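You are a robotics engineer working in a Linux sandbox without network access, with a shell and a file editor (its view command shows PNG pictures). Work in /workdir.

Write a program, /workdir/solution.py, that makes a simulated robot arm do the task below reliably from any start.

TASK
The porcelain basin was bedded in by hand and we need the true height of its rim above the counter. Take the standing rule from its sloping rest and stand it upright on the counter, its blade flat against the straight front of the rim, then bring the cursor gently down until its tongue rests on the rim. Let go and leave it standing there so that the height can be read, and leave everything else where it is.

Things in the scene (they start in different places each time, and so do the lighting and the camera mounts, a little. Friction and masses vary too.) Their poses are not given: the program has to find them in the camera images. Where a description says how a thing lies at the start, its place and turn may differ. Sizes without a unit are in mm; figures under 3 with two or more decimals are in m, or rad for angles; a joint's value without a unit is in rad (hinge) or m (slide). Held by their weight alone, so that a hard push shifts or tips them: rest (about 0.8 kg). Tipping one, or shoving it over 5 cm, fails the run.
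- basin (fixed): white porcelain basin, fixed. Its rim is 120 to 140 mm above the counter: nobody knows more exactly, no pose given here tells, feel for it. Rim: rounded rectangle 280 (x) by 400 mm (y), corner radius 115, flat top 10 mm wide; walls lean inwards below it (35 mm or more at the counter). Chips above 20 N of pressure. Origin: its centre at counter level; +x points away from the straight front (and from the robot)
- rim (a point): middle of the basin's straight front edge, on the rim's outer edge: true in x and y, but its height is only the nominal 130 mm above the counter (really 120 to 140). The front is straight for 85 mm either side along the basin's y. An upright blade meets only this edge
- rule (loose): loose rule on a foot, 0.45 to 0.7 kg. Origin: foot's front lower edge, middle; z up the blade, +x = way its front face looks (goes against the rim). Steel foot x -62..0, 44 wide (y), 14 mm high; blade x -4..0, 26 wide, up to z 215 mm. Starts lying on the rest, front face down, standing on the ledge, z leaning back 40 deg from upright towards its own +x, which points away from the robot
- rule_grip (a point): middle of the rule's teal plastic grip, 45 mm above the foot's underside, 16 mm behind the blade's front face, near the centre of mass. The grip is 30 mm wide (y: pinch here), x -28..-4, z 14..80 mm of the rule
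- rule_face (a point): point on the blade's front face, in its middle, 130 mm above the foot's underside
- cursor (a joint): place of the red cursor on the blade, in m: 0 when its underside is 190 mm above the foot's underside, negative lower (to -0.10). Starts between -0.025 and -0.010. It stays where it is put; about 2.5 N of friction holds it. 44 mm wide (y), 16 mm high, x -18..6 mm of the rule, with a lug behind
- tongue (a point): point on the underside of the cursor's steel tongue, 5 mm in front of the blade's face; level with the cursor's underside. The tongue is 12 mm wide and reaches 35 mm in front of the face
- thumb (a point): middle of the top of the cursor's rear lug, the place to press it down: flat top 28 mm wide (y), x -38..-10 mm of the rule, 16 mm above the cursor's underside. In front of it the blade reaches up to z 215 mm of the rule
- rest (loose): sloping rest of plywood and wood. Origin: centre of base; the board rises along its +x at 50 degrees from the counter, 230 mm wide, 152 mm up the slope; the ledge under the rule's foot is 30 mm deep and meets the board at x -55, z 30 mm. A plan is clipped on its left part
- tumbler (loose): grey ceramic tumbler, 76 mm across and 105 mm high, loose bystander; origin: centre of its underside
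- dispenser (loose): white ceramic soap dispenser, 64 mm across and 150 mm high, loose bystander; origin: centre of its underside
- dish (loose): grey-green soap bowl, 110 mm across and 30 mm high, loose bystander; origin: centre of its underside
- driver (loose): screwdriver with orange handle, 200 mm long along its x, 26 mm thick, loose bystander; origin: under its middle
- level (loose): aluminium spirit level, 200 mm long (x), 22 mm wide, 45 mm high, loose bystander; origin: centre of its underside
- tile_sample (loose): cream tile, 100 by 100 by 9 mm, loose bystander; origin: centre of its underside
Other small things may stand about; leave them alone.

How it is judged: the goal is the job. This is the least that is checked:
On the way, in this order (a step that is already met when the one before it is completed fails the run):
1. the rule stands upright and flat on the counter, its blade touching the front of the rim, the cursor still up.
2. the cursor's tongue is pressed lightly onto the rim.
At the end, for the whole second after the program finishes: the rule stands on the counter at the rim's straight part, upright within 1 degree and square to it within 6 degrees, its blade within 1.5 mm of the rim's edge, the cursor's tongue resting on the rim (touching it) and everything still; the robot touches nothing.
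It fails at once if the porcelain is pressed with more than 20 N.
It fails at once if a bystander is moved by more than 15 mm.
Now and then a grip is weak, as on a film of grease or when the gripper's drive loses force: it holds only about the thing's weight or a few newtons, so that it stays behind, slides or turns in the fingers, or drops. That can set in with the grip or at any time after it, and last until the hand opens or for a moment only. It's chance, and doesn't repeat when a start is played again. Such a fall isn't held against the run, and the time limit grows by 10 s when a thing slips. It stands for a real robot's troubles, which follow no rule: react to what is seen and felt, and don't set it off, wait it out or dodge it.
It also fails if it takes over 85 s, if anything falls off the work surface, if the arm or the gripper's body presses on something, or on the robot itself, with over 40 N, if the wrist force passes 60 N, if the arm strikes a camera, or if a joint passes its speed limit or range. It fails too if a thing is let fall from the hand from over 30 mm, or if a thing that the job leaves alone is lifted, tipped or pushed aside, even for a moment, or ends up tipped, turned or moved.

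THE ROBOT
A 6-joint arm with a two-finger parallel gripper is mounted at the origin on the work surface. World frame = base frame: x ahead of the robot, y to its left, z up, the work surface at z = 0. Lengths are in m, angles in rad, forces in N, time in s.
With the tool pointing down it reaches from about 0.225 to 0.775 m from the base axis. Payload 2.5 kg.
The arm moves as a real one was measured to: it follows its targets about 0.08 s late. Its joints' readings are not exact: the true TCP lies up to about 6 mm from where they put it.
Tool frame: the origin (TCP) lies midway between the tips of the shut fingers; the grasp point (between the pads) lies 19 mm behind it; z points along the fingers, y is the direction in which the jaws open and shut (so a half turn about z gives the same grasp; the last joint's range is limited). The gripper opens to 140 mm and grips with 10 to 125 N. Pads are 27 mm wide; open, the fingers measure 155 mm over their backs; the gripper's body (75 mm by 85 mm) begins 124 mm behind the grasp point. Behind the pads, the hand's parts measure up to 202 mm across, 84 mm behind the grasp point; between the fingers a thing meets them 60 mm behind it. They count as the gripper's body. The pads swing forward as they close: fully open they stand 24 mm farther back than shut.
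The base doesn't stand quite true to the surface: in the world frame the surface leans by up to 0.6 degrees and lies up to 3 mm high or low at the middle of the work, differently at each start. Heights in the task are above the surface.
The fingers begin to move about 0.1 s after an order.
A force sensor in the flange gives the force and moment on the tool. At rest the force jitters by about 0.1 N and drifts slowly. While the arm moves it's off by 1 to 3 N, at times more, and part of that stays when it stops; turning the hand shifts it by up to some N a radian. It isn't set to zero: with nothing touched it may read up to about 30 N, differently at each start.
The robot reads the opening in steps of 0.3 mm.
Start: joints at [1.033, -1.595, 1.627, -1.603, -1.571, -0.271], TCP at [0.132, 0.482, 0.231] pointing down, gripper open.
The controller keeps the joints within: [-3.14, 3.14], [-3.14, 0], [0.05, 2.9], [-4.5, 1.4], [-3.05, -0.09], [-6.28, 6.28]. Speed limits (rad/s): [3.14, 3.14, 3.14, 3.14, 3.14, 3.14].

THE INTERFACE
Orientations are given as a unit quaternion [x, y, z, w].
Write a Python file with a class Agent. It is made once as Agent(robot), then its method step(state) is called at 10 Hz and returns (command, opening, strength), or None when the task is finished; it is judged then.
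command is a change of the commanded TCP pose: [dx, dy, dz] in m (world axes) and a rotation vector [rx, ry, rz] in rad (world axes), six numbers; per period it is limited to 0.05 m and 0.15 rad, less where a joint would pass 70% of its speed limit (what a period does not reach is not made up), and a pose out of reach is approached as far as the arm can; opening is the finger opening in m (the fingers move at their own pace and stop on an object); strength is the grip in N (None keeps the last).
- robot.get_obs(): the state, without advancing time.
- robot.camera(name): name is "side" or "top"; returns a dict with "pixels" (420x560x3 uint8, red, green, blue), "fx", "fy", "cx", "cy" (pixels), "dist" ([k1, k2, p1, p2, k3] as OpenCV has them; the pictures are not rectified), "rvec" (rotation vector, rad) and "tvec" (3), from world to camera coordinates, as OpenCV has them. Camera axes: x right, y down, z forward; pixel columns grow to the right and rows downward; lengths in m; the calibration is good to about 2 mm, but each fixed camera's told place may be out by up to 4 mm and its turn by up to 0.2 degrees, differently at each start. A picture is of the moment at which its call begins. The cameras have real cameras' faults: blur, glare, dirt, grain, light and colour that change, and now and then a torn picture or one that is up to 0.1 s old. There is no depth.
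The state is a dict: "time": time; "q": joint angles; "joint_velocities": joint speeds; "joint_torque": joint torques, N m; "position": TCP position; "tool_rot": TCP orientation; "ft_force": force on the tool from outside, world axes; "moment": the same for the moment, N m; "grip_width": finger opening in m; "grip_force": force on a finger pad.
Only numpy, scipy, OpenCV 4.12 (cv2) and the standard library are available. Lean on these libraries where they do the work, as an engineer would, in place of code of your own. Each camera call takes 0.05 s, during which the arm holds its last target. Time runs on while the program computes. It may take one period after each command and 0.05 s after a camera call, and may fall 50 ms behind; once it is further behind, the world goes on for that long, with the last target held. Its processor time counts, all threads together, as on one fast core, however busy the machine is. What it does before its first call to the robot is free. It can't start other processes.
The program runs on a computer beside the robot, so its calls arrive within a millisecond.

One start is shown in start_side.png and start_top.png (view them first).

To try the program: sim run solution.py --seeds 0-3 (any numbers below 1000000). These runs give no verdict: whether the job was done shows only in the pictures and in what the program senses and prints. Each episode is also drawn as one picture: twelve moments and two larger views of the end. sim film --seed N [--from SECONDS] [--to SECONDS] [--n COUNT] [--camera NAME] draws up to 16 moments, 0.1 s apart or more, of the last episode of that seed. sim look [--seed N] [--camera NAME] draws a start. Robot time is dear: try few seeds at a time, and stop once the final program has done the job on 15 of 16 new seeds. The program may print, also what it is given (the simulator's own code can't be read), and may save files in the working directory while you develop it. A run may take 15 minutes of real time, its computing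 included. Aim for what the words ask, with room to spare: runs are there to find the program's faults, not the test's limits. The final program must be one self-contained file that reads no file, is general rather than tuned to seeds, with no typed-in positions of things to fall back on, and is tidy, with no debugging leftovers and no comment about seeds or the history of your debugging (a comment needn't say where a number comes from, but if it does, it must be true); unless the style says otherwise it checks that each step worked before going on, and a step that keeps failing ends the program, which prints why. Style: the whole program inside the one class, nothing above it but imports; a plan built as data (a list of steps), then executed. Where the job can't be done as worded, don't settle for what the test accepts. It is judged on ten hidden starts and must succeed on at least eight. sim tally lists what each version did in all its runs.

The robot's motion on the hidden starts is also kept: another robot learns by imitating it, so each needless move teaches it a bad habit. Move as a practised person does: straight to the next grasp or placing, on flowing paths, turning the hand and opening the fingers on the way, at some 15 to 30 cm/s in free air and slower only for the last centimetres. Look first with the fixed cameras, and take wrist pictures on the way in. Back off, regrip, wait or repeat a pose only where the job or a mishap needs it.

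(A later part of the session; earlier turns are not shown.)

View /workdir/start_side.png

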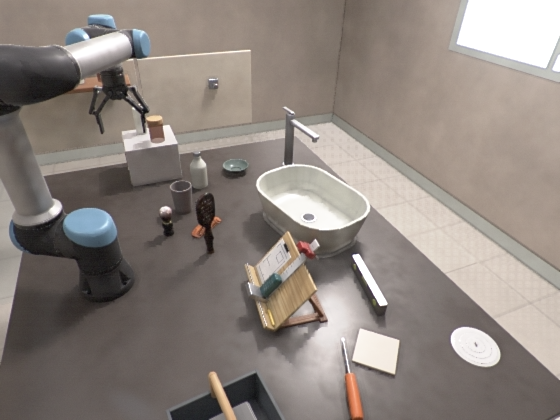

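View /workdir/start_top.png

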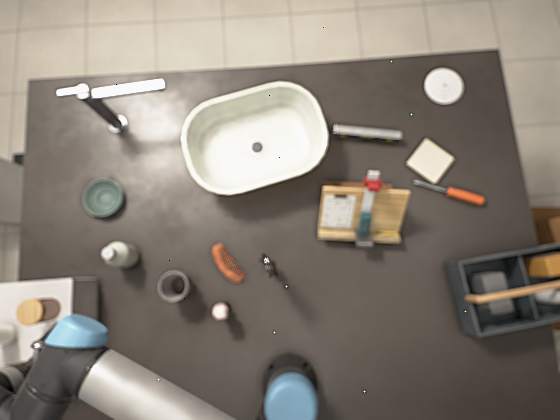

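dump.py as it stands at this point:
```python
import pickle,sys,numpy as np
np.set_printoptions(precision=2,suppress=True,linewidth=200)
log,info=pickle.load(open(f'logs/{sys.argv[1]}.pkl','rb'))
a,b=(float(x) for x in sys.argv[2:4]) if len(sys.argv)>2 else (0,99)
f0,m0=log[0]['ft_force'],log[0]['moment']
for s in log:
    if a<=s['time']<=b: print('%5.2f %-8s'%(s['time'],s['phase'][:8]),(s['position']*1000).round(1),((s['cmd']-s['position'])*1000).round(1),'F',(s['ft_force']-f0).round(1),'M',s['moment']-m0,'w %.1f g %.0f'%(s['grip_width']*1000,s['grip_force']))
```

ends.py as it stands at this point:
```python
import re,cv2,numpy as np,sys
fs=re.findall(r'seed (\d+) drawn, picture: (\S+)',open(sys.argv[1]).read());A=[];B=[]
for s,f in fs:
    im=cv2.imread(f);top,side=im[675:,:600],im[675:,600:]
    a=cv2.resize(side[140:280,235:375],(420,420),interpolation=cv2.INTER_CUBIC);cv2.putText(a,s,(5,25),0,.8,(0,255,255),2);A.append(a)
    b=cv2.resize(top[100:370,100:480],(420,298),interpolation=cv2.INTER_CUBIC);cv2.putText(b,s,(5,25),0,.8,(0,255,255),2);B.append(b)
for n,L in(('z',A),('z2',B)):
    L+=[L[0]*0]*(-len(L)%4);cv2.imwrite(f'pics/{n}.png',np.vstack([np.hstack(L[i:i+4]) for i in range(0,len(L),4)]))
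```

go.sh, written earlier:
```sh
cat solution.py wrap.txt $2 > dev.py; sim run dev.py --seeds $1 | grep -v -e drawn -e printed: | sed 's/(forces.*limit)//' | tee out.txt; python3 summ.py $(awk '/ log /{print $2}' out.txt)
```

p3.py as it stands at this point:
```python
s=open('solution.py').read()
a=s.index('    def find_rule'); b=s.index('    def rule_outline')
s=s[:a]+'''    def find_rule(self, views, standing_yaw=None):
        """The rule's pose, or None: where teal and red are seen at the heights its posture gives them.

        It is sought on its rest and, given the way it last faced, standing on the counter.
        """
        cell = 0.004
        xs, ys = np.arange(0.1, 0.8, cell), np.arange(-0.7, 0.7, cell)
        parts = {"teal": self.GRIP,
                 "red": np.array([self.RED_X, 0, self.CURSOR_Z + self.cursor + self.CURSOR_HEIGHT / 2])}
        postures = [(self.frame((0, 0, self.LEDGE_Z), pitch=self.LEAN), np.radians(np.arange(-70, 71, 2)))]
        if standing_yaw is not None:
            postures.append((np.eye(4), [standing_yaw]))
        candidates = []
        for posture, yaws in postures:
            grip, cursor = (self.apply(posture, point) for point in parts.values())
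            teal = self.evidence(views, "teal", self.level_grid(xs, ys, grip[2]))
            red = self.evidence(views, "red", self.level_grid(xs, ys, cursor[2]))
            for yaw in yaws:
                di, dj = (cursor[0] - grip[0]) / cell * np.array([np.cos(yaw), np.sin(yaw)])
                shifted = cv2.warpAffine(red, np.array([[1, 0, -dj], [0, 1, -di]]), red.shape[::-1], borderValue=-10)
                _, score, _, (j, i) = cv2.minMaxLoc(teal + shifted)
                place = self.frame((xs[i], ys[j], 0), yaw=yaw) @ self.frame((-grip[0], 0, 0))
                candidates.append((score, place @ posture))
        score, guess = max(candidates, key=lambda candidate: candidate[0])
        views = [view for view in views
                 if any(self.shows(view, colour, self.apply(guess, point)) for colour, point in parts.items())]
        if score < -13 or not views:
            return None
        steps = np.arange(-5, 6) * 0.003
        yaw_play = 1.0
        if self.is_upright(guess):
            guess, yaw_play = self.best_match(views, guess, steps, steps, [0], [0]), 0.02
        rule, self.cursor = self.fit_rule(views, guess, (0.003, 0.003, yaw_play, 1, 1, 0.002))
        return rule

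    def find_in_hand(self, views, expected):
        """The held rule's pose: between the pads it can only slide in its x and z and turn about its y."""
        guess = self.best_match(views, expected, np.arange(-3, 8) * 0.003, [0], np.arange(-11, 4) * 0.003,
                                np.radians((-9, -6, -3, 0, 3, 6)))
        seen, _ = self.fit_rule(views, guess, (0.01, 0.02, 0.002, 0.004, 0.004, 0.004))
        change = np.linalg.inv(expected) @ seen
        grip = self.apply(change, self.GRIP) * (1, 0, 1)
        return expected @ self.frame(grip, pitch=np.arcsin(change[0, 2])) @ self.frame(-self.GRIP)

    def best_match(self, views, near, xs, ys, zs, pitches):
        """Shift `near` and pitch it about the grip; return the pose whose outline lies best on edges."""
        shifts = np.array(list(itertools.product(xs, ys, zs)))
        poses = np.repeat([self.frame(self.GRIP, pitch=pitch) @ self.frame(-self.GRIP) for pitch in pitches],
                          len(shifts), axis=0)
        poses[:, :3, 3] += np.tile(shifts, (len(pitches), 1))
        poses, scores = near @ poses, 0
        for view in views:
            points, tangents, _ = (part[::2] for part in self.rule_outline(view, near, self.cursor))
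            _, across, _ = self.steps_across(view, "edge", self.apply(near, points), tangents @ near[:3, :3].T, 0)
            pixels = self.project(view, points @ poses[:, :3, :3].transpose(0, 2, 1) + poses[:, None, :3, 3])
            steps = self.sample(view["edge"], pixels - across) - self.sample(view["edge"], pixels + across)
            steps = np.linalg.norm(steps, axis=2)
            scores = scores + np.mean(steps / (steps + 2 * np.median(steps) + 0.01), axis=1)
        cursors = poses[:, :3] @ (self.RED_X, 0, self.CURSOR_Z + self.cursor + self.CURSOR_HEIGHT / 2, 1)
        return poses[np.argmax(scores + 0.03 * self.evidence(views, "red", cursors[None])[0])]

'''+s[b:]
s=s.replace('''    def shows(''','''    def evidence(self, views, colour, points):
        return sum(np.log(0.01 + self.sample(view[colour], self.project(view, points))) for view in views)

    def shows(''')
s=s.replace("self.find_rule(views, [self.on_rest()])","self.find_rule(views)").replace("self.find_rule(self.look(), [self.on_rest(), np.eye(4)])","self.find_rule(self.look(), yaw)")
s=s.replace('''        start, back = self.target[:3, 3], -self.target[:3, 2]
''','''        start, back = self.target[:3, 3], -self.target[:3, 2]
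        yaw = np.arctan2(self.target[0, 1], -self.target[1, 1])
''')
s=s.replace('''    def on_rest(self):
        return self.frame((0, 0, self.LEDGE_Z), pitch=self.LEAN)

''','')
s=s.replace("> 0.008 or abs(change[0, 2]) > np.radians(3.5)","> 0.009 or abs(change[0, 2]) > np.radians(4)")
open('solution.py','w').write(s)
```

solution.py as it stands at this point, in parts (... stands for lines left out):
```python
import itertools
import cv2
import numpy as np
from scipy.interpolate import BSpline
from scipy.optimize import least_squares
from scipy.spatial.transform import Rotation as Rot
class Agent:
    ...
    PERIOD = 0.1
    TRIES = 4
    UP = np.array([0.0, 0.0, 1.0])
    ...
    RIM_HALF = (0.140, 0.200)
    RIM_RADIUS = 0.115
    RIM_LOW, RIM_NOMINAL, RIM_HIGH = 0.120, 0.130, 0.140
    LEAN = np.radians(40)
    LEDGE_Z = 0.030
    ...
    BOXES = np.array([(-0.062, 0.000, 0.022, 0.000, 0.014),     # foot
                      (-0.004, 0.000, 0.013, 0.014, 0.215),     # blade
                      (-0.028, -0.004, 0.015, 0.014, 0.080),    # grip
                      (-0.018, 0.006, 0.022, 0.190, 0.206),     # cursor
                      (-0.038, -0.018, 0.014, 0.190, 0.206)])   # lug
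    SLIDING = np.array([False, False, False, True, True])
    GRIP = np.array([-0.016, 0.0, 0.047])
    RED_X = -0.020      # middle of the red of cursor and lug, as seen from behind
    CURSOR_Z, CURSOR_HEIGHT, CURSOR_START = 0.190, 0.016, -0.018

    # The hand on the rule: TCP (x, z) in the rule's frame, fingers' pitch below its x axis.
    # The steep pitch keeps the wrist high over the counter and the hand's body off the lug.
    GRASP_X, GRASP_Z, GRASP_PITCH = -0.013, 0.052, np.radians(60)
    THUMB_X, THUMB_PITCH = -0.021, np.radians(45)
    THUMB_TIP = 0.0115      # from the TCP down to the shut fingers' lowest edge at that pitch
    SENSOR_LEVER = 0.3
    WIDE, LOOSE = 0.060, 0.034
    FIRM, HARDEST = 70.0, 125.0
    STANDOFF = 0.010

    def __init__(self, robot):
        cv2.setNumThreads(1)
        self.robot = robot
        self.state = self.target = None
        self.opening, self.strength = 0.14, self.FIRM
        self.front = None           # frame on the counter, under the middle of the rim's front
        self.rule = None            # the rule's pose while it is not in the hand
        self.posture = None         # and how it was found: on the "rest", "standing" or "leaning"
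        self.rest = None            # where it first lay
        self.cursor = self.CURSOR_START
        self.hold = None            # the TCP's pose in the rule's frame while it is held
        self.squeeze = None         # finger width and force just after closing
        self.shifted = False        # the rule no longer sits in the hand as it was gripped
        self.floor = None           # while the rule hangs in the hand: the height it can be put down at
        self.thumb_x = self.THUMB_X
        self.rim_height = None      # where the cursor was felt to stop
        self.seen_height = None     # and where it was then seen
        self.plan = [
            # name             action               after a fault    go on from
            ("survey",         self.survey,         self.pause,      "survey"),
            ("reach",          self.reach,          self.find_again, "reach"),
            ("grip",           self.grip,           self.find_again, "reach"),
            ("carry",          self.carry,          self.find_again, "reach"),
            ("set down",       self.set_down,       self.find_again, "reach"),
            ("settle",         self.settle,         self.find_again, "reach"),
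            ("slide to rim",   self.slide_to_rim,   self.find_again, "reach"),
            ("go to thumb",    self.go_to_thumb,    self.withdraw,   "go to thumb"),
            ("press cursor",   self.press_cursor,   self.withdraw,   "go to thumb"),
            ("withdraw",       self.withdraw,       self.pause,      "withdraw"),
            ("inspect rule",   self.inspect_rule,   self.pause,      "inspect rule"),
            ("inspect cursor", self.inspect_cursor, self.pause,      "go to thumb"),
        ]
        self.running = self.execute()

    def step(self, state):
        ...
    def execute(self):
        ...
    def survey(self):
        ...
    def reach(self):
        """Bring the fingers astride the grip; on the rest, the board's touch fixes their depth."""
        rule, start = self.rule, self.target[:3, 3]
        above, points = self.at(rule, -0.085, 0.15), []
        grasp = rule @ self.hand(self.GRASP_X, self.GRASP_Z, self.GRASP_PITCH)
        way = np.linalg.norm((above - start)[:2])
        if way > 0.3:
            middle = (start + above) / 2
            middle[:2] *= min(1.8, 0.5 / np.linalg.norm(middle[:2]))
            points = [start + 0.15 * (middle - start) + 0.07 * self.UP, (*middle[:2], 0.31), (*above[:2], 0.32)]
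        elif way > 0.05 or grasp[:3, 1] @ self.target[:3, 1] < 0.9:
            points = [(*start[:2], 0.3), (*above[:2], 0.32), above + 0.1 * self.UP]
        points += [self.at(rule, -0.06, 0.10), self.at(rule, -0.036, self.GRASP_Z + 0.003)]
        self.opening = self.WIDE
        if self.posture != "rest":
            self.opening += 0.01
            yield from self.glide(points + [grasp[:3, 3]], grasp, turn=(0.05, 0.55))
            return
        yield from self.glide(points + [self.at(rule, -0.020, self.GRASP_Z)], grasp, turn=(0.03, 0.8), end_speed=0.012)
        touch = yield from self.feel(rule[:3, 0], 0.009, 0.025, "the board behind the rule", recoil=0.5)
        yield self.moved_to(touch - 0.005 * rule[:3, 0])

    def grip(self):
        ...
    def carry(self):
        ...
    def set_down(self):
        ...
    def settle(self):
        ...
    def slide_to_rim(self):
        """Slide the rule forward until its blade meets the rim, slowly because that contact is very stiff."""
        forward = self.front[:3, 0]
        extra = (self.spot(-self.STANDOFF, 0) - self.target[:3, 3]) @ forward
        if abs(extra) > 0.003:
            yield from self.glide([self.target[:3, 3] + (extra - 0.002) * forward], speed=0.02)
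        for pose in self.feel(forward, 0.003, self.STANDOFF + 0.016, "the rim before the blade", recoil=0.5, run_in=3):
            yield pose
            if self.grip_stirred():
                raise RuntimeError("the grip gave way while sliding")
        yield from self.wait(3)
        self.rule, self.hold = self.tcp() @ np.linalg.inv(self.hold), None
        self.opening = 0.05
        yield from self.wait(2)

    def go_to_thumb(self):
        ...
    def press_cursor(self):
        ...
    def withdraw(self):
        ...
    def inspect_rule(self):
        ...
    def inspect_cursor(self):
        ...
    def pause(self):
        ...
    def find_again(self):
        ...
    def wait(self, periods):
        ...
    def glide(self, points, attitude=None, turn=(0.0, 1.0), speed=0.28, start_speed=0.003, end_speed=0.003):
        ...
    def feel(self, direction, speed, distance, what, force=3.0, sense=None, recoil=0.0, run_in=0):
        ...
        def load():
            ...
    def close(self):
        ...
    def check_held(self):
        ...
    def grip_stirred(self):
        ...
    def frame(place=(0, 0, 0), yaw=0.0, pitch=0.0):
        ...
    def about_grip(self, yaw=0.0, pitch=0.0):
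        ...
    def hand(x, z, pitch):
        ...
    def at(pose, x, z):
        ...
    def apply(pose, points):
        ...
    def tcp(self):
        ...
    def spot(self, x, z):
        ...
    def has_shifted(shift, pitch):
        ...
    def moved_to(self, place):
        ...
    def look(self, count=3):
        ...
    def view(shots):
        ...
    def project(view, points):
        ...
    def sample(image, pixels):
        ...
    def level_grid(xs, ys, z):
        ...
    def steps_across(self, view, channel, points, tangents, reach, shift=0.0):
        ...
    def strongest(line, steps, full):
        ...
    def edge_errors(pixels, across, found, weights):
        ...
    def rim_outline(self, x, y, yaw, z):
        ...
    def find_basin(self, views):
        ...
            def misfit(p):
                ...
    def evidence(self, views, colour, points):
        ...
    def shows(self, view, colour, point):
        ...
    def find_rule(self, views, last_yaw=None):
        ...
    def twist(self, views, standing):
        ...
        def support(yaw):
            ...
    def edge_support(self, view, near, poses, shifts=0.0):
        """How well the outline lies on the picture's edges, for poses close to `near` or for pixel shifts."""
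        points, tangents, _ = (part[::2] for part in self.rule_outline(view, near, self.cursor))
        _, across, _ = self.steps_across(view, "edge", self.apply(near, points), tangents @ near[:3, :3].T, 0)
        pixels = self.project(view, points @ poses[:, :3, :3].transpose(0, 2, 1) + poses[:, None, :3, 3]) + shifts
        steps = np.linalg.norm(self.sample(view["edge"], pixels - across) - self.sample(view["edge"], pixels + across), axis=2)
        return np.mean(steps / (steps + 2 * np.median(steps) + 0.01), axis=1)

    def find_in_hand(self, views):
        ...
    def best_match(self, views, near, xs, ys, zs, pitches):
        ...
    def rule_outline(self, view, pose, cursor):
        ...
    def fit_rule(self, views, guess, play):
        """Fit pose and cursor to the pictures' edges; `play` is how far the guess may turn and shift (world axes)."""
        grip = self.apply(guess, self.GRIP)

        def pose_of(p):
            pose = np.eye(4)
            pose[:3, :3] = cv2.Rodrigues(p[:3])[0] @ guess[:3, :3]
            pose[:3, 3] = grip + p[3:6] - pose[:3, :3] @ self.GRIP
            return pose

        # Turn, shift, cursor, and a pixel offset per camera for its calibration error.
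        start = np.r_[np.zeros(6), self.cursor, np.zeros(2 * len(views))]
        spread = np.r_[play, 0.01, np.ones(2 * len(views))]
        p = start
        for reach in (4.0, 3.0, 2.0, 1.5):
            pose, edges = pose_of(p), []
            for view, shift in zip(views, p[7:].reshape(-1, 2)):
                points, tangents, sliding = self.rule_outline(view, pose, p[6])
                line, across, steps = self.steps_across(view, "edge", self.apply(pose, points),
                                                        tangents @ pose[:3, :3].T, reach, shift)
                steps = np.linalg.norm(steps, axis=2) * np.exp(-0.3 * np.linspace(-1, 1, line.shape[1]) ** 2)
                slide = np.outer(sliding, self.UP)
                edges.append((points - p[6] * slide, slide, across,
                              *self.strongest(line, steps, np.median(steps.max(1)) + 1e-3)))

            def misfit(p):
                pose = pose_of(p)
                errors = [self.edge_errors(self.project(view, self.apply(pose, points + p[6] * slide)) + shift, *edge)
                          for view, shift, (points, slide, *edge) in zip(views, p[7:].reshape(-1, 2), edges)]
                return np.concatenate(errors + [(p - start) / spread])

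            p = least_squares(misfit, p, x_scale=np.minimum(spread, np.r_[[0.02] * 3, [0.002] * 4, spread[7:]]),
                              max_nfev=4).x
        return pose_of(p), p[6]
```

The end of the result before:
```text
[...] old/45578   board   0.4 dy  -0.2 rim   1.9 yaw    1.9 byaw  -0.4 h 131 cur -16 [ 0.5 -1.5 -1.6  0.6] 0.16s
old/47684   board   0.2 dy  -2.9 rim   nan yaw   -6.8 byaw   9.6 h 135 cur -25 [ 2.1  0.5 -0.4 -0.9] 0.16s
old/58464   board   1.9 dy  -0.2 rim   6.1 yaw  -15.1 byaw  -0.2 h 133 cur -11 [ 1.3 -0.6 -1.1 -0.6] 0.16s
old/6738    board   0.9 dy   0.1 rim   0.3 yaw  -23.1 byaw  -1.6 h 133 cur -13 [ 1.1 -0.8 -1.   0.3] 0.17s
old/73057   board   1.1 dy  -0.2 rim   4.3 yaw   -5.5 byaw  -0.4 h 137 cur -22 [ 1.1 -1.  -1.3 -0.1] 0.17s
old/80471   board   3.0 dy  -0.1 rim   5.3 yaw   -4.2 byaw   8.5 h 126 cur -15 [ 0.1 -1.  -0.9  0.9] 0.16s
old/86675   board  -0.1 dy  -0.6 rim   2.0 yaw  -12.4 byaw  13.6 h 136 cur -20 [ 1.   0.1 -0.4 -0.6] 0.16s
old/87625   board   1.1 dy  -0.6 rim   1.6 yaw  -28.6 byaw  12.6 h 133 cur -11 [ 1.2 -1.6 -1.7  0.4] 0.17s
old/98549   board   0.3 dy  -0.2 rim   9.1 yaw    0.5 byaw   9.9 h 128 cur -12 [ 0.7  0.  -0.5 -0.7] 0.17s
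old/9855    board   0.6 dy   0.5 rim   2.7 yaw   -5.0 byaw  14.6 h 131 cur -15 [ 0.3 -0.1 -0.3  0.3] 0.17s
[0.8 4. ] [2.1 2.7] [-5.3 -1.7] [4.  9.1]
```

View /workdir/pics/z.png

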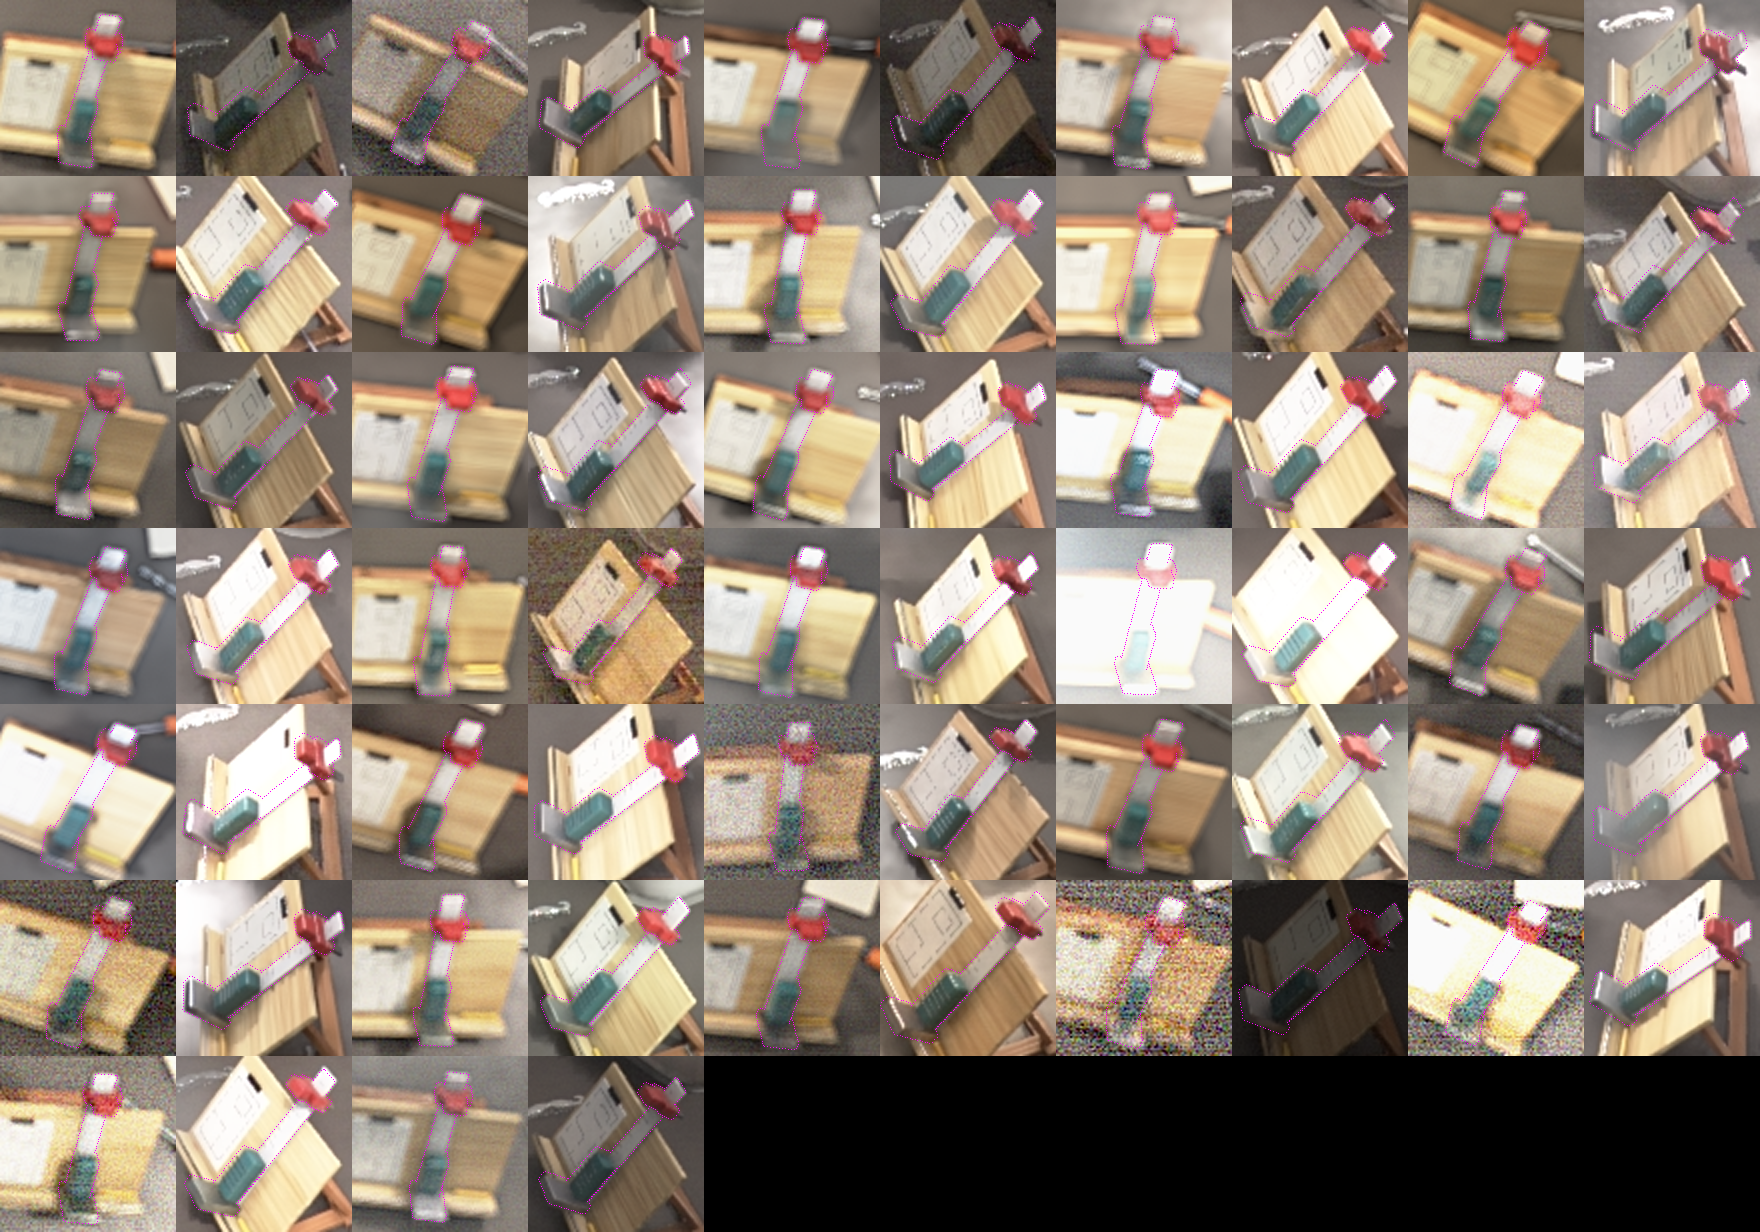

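```bash
cd /workdir; python3 - <<'E'
s=open('solution.py').read()
def sub(a,b):
    global s
    assert a in s,a
    s=s.replace(a,b)
sub("WIDE, LOOSE = 0.060","WIDE, LOOSE = 0.080")
sub("            self.opening += 0.01\n","")
sub("self.at(rule, -0.020, self.GRASP_Z)], grasp, turn=(0.03, 0.8), end_speed=0.012)","self.at(rule, -0.019, self.GRASP_Z)], grasp,\n                              turn=(0.03, 0.8), end_speed=0.012)")
sub("        yield self.moved_to(touch - 0.005 * rule[:3, 0])","        # The pads swing forward as they close; leave them room.\n        yield self.moved_to(touch - 0.0066 * rule[:3, 0])")
sub("STANDOFF = 0.010","STANDOFF = 0.008        # the rule is set down this far short of where the rim was seen")
sub("self.STANDOFF + 0.016","self.STANDOFF + 0.018")
sub('''        # Turn, shift, cursor, and a pixel offset per camera for its calibration error.
''','''        # Turn, shift, cursor, and a pixel offset per camera for its calibration error. The steeper
        # a camera looks down, the more it is trusted with the rule's place on the counter.
''')
sub("spread = np.r_[play, 0.01, np.ones(2 * len(views))]",'spread = np.r_[play, 0.01, np.repeat([0.7 / abs(view["R"][2, 2]) for view in views], 2)]')
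sub("    SENSOR_LEVER = 0.3\n","    SENSOR_LEVER = 0.3      # from the force sensor to the fingertips, roughly\n")
sub("# the rule no longer sits in the hand as it was gripped","# the rule does not sit in the hand as planned")
sub('''        """Fit pose and cursor to the pictures' edges; `play` is how far the guess may turn and shift (world axes)."""''','''        """Fit pose and cursor to the edges; `play` is how far the guess may turn and shift (world axes)."""''')
open('solution.py','w').write(s)
E
sed 's/        return pose_of(p), p\[6\]/        self.dbg=p\n&/' solution.py > va.py; python3 t10.py va | awk '{printf "%s ",$5} END{print}'; awk 'length>120{print FILENAME": "NR": "length}' solution.py; sh go.sh 103; python3 dump.py $(awk '/ log /{print $2}' out.txt) 5.5 7.4 | cut -c1-130; sh go.sh 110
```

```text
1.4 1.9 -0.0 0.1 2.7 1.3 -1.2 0.2 -6.1 2.5 0.2 1.9 -0.6 0.3 0.3 0.1 0.3 -3.1 0.5 -2.9 0.8 -0.3 0.6 -0.3 1.2 0.8 1.1 -0.2 0.6 -0.3 0.8 0.9 2.7] [0.7 4. ] [2.2 2.7] [-5.4 -1.7] [4.4 9.1]
solution.py: 648: 127
seed 103: ran (24.49 s, 0.19 s of it while the program computed)
  peaks : {'wrist_N': 12.26, 'joint_speed': 0.28}
    log 41624
    done: the rule stands at the rim, felt at about 134 mm; read the exact height off its scale
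1 run
41624: reach 6.0s pk 4/5 end 0.8/-0.5| carry 2.8| set d 2.0s pk 2/9 end 1.1/6.5| slide 3.5s pk 6/4 end 3.1/1.5| go to 1.6| press 4.4s pk 4/6 end 3.9/5.9| 3
 5.51 reach    [ 403.2 -307.3   78.4] [ 0.5 -0.  -0.4] F [-2.2 -1.8 -0. ] M [-0.83  0.35  0.07] w 80.1 g 0
 5.61 reach    [ 403.9 -307.4   77.8] [ 0.5 -0.  -0.4] F [-1.4 -1.2 -0.4] M [-0.81  0.31  0.1 ] w 80.1 g 0
 5.71 reach    [ 404.6 -307.4   77.2] [ 0.5 -0.  -0.4] F [-1.8 -1.   0.3] M [-0.82  0.34  0.07] w 80.1 g 0
 5.81 reach    [ 405.3 -307.5   76.7] [ 0.5 -0.  -0.4] F [-1.9 -1.5 -0. ] M [-0.82  0.34  0.07] w 80.1 g 0
 5.91 reach    [ 406.  -307.5   76.1] [ 0.5 -0.  -0.4] F [-2.2 -1.5  0.3] M [-0.84  0.35  0.07] w 80.1 g 0
 6.01 reach    [ 406.7 -307.5   75.5] [ 0.5 -0.1 -0.4] F [-2.1 -1.2 -0.3] M [-0.83  0.35  0.07] w 80.1 g 0
 6.11 reach    [ 407.3 -307.6   74.9] [ 0.5 -0.  -0.4] F [-1.9 -1.8 -0.3] M [-0.82  0.34  0.07] w 80.1 g 0
 6.21 reach    [ 408.  -307.7   74.4] [ 0.6 -0.  -0.5] F [-3.8 -1.6  2.7] M [-0.63  0.99  0.13] w 80.1 g 1
 6.31 reach    [ 408.1 -307.7   74.2] [0.1 0.  0. ] F [-5.2 -0.7  5.1] M [-0.3   1.65  0.18] w 80.1 g 3
 6.41 reach    [ 406.4 -307.5   75.6] [-3.5  0.2  3.1] F [-1.2 -0.9 -0.5] M [-0.83  0.24  0.08] w 80.1 g 0
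 6.51 grip     [ 403.4 -307.4   78.3] [-0.4  0.1  0.3] F [-1.8 -1.5 -0.1] M [-0.81  0.4   0.08] w 80.1 g 0
 6.61 grip     [ 403.  -307.4   78.7] [-0.1  0.1 -0.1] F [-1.9 -2.3 -0.6] M [-0.84  0.35  0.08] w 68.1 g 0
 6.71 grip     [ 403.  -307.6   78.8] [-0.1  0.3 -0.2] F [-1.8 -2.2 -0.9] M [-0.9   0.33  0.09] w 56.2 g 0
 6.81 grip     [ 403.  -307.5   78.8] [-0.   0.2 -0.2] F [-2.  -1.4 -0.1] M [-0.88  0.32  0.11] w 44.2 g 0
 6.91 grip     [ 403.  -307.5   78.8] [-0.   0.2 -0.2] F [-1.4 -1.6 -0.6] M [-0.87  0.32  0.1 ] w 32.0 g 0
 7.01 grip     [ 403.2 -307.9   79.4] [-0.3  0.6 -0.7] F [-1.7 -1.8  8.8] M [-0.98  1.    0.41] w 27.2 g 68
 7.11 carry    [ 403.  -307.5   79.9] [-0.1  0.2  2.1] F [-1.3 -0.7 -6.3] M [-0.88 -0.26  0.09] w 27.2 g 68
 7.21 carry    [ 402.6 -306.9   83.4] [ 0.3 -0.4  5.5] F [-1.  -1.9 -8. ] M [-0.83 -0.07  0.09] w 27.2 g 68
 7.31 carry    [ 402.6 -306.8   91.6] [ 0.3 -0.5  9.5] F [-1.1 -1.8 -7.3] M [-0.82 -0.08  0.08] w 27.2 g 68
seed 110: ran (27.27 s, 0.17 s of it while the program computed)
  peaks : {'wrist_N': 14.1, 'joint_speed': 0.28}
    log 25831
    done: the rule stands at the rim, felt at about 134 mm; read the exact height off its scale
1 run
25831: reach 6.3s pk 4/7 end 1.0/-1.2| carry 2.7| set d 2.1s pk 2/11 end 1.1/6.8| slide 5.9s pk 7/5 end 4.9/2.5| go to 1.6| press 4.5s pk 5/6 end 4.2/5.9| 3
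```

```bash
cd /workdir; python3 - <<'E'
s=open('solution.py').read()
a='''        steps = np.linalg.norm(self.sample(view["edge"], pixels - across) - self.sample(view["edge"], pixels + across), axis=2)
'''
assert a in s
s=s.replace(a,'''        steps = self.sample(view["edge"], pixels - across) - self.sample(view["edge"], pixels + across)
        steps = np.linalg.norm(steps, axis=2)
''')
open('solution.py','w').write(s)
E
grep -n -i -e dbg -e seed -e 'open(' -e pickle solution.py; sim run solution.py --seeds 200-215 | grep -v -e printed: | sed 's/(forces.*limit)//' > final.txt; grep -v drawn final.txt; python3 ends.py final.txt; sim tally | tail -8
```

View /workdir/pics/z.png

View /workdir/pics/z2.png

```text
seed 200: ran (28.48 s, 0.28 s of it while the program computed)
  peaks : {'wrist_N': 12.51, 'joint_speed': 0.3}
    done: the rule stands at the rim, felt at about 132 mm; read the exact height off its scale
seed 201: ran (25.28 s, 0.18 s of it while the program computed)
  peaks : {'wrist_N': 10.49, 'joint_speed': 0.26}
    done: the rule stands at the rim, felt at about 134 mm; read the exact height off its scale
seed 202: ran (27.93 s, 0.23 s of it while the program computed)
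  peaks : {'wrist_N': 11.18, 'joint_speed': 0.27}
    inspect rule: the rule does not face the rim
    done: the rule stands at the rim, felt at about 127 mm; read the exact height off its scale
seed 203: ran (25.22 s, 0.22 s of it while the program computed)
  peaks : {'wrist_N': 12.81, 'joint_speed': 0.28}
    done: the rule stands at the rim, felt at about 131 mm; read the exact height off its scale
seed 204: ran (28.21 s, 0.11 s of it while the program computed)
  peaks : {'wrist_N': 12.41, 'joint_speed': 0.31}
    done: the rule stands at the rim, felt at about 118 mm; read the exact height off its scale
seed 205: ran (32.44 s, 0.44 s of it while the program computed)
  peaks : {'wrist_N': 14.29, 'joint_speed': 0.28}
    carry: the grip gave way on lifting
    done: the rule stands at the rim, felt at about 125 mm; read the exact height off its scale
seed 206: ran (25.47 s, 0.28 s of it while the program computed)
  peaks : {'wrist_N': 15.08, 'joint_speed': 0.29}
    inspect rule: the rule does not face the rim
    done: the rule stands at the rim, felt at about 137 mm; read the exact height off its scale
seed 207: ran (25.23 s, 0.13 s of it while the program computed)
  peaks : {'wrist_N': 12.69, 'joint_speed': 0.28}
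    done: the rule stands at the rim, felt at about 139 mm; read the exact height off its scale
seed 208: ran (23.61 s, 0.21 s of it while the program computed)
  peaks : {'wrist_N': 15.54, 'joint_speed': 0.26}
    done: the rule stands at the rim, felt at about 138 mm; read the exact height off its scale
seed 209: ran (24.52 s, 0.22 s of it while the program computed)
  peaks : {'wrist_N': 10.46, 'joint_speed': 0.31}
    done: the rule stands at the rim, felt at about 137 mm; read the exact height off its scale
seed 210: ran (27.82 s, 0.22 s of it while the program computed)
  peaks : {'wrist_N': 14.54, 'joint_speed': 0.26}
    done: the rule stands at the rim, felt at about 129 mm; read the exact height off its scale
seed 211: ran (29.07 s, 0.17 s of it while the program computed)
  peaks : {'wrist_N': 12.26, 'joint_speed': 0.27}
    done: the rule stands at the rim, felt at about 128 mm; read the exact height off its scale
seed 212: ran (27.14 s, 0.14 s of it while the program computed)
  peaks : {'wrist_N': 13.16, 'joint_speed': 0.28}
    done: the rule stands at the rim, felt at about 124 mm; read the exact height off its scale
seed 213: ran (27.27 s, 0.17 s of it while the program computed)
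  peaks : {'wrist_N': 12.51, 'joint_speed': 0.27}
    done: the rule stands at the rim, felt at about 130 mm; read the exact height off its scale
seed 214: ran (27.67 s, 0.28 s of it while the program computed)
  peaks : {'wrist_N': 13.43, 'joint_speed': 0.26}
    done: the rule stands at the rim, felt at about 129 mm; read the exact height off its scale
seed 215: ran (27.95 s, 0.25 s of it while the program computed)
  peaks : {'wrist_N': 12.22, 'joint_speed': 0.27}
    done: the rule stands at the rim, felt at about 125 mm; read the exact height off its scale
16 run
version 7, dev.py: 2 runs, on seeds 27-28; peak wrist force 15 N, highest fall 87 mm, largest shift of a thing to be left alone 0 mm
version 8, dev.py: 2 runs, on seeds 27-28; peak wrist force 16 N, highest fall 68 mm, largest shift of a thing to be left alone 0 mm
version 9, dev.py: 1 runs, on seeds 29; peak wrist force 31 N, highest fall 0 mm, largest shift of a thing to be left alone 0 mm
version 10, dev.py: 1 runs, on seeds 30; peak wrist force 14 N, highest fall 0 mm, largest shift of a thing to be left alone 0 mm
version 11, solution.py: 16 runs, on seeds 100-115; peak wrist force 56 N, highest fall 0 mm, largest shift of a thing to be left alone 1 mm
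version 12, dev.py: 2 runs, on seeds 103,110; peak wrist force 56 N, highest fall 0 mm, largest shift of a thing to be left alone 0 mm
version 13, dev.py: 2 runs, on seeds 103,110; peak wrist force 14 N, highest fall 0 mm, largest shift of a thing to be left alone 0 mm
version 14, solution.py as it stands: 16 runs, on seeds 200-215; peak wrist force 16 N, highest fall 0 mm, largest shift of a thing to be left alone 0 mm
```

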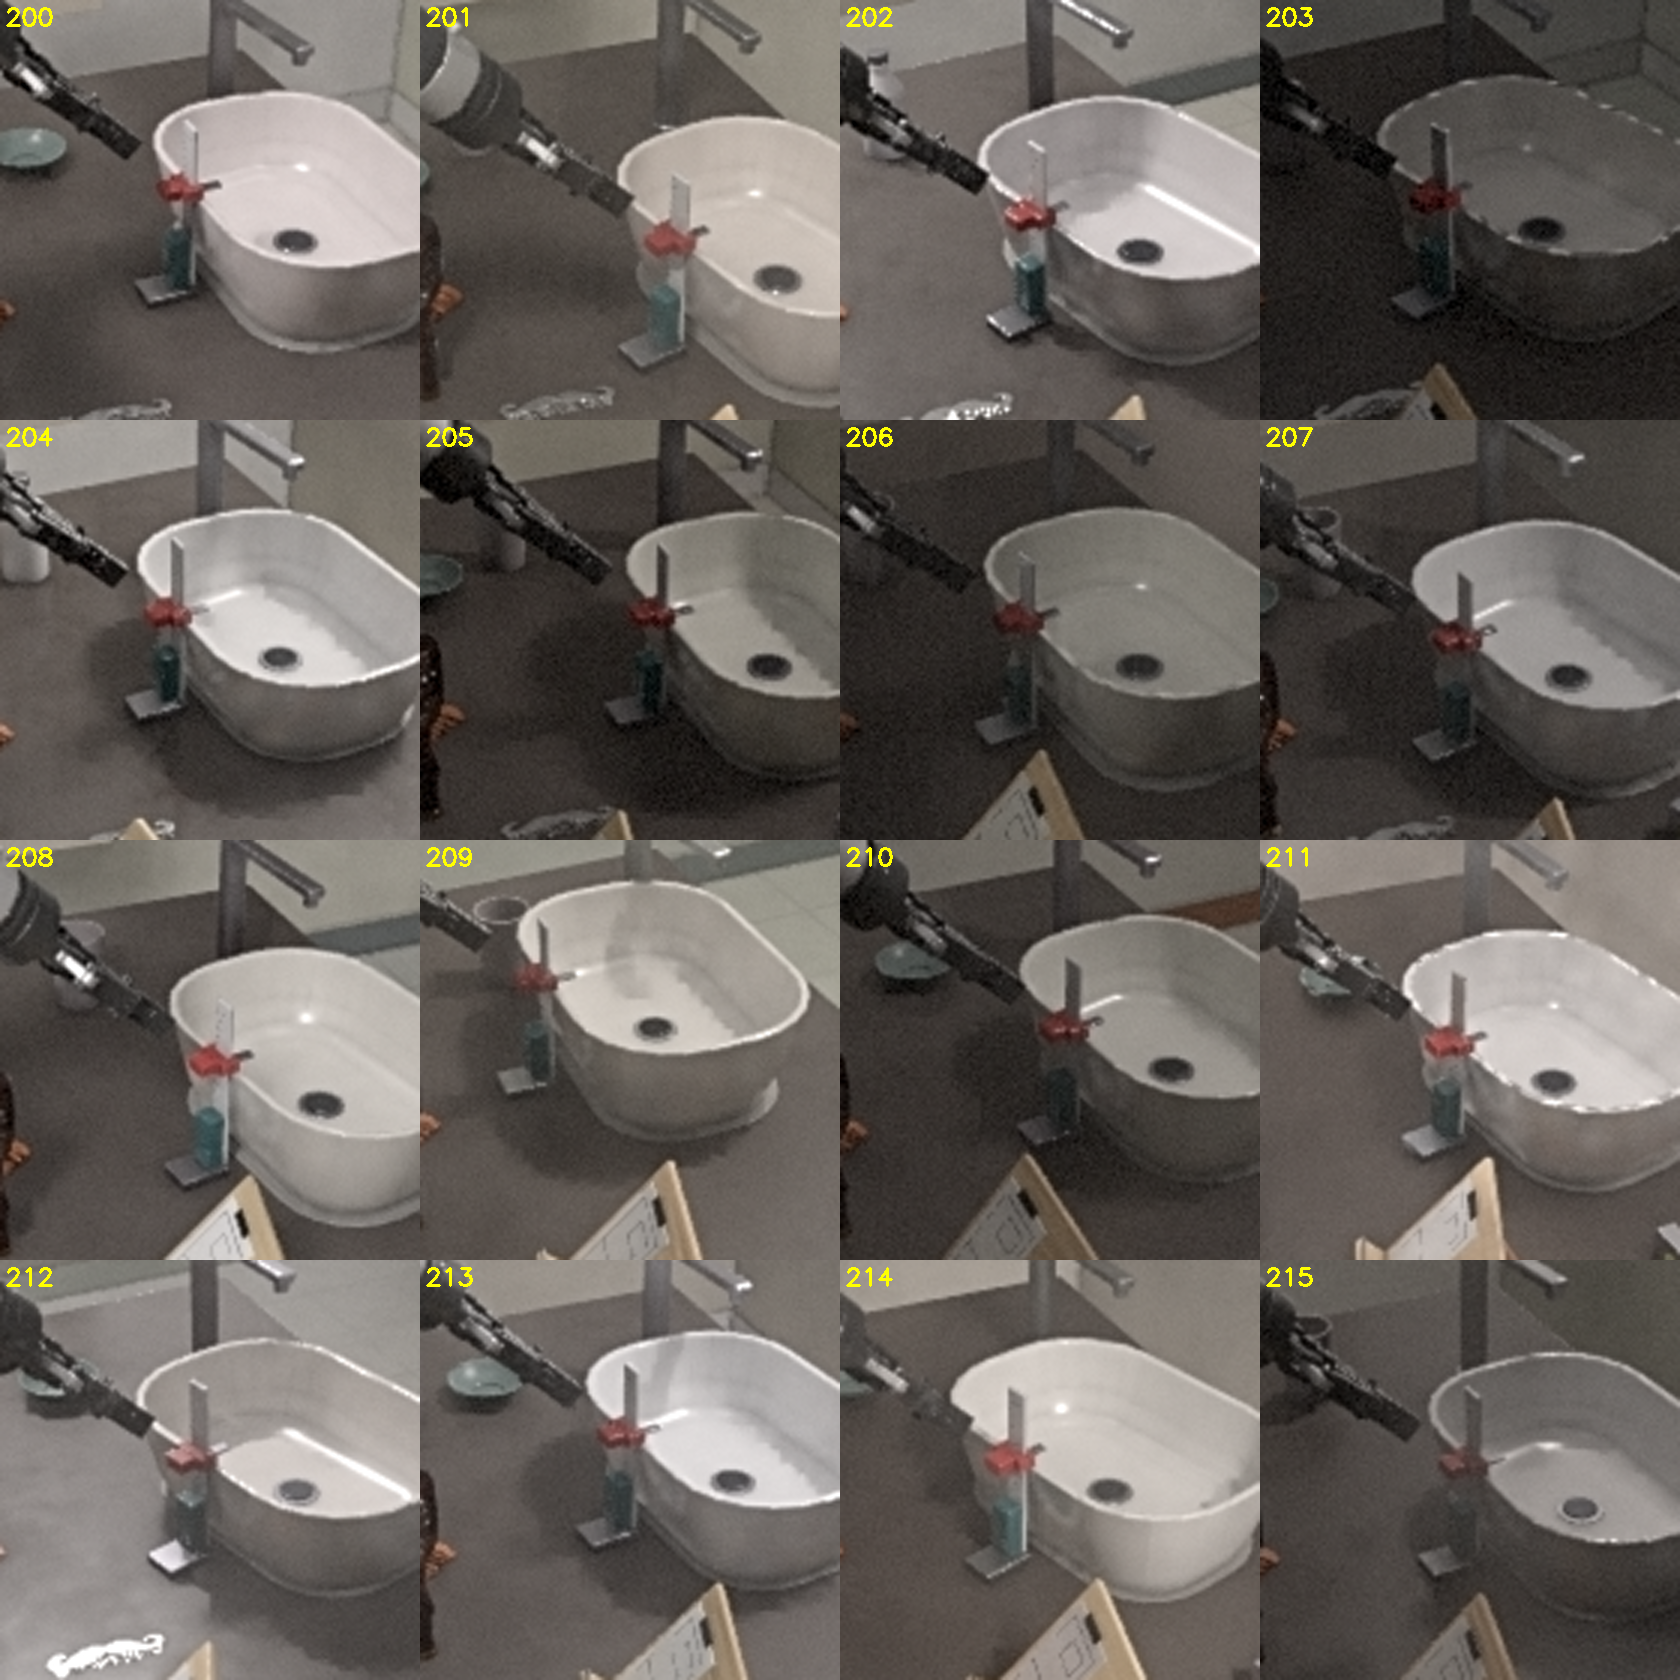

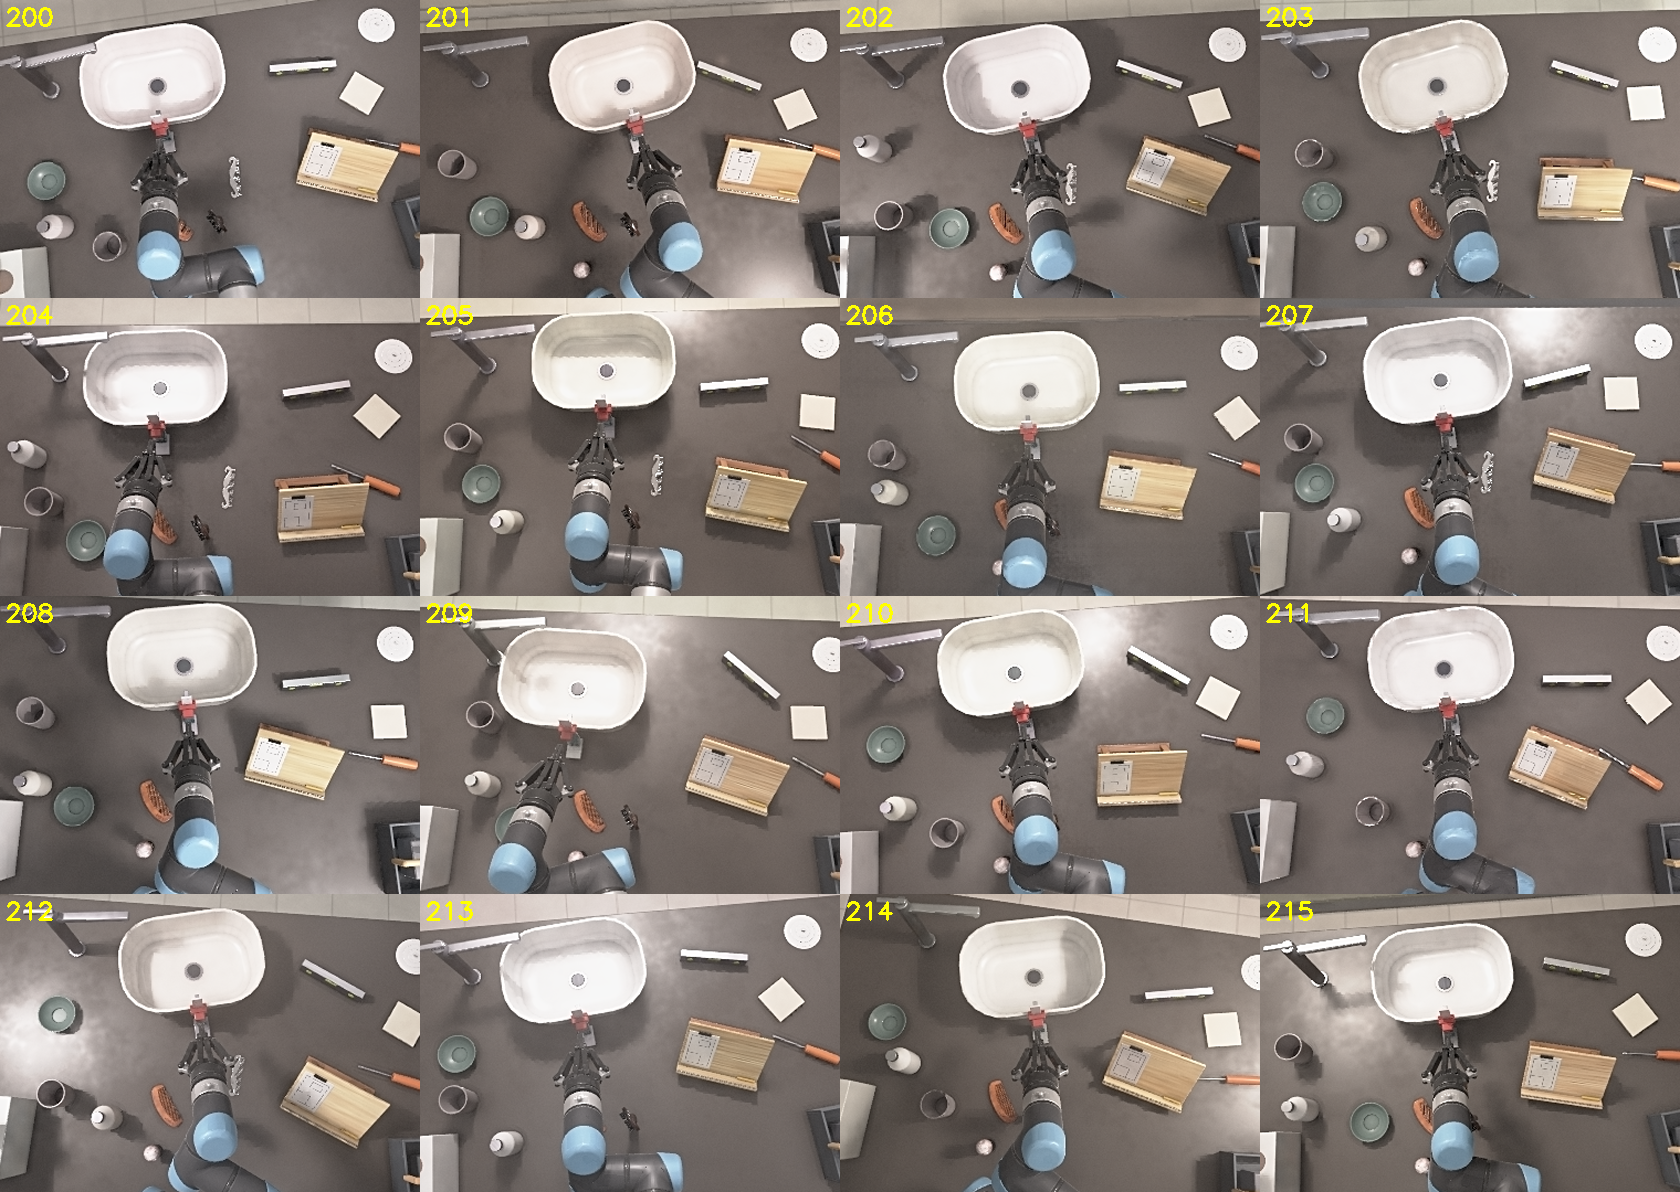

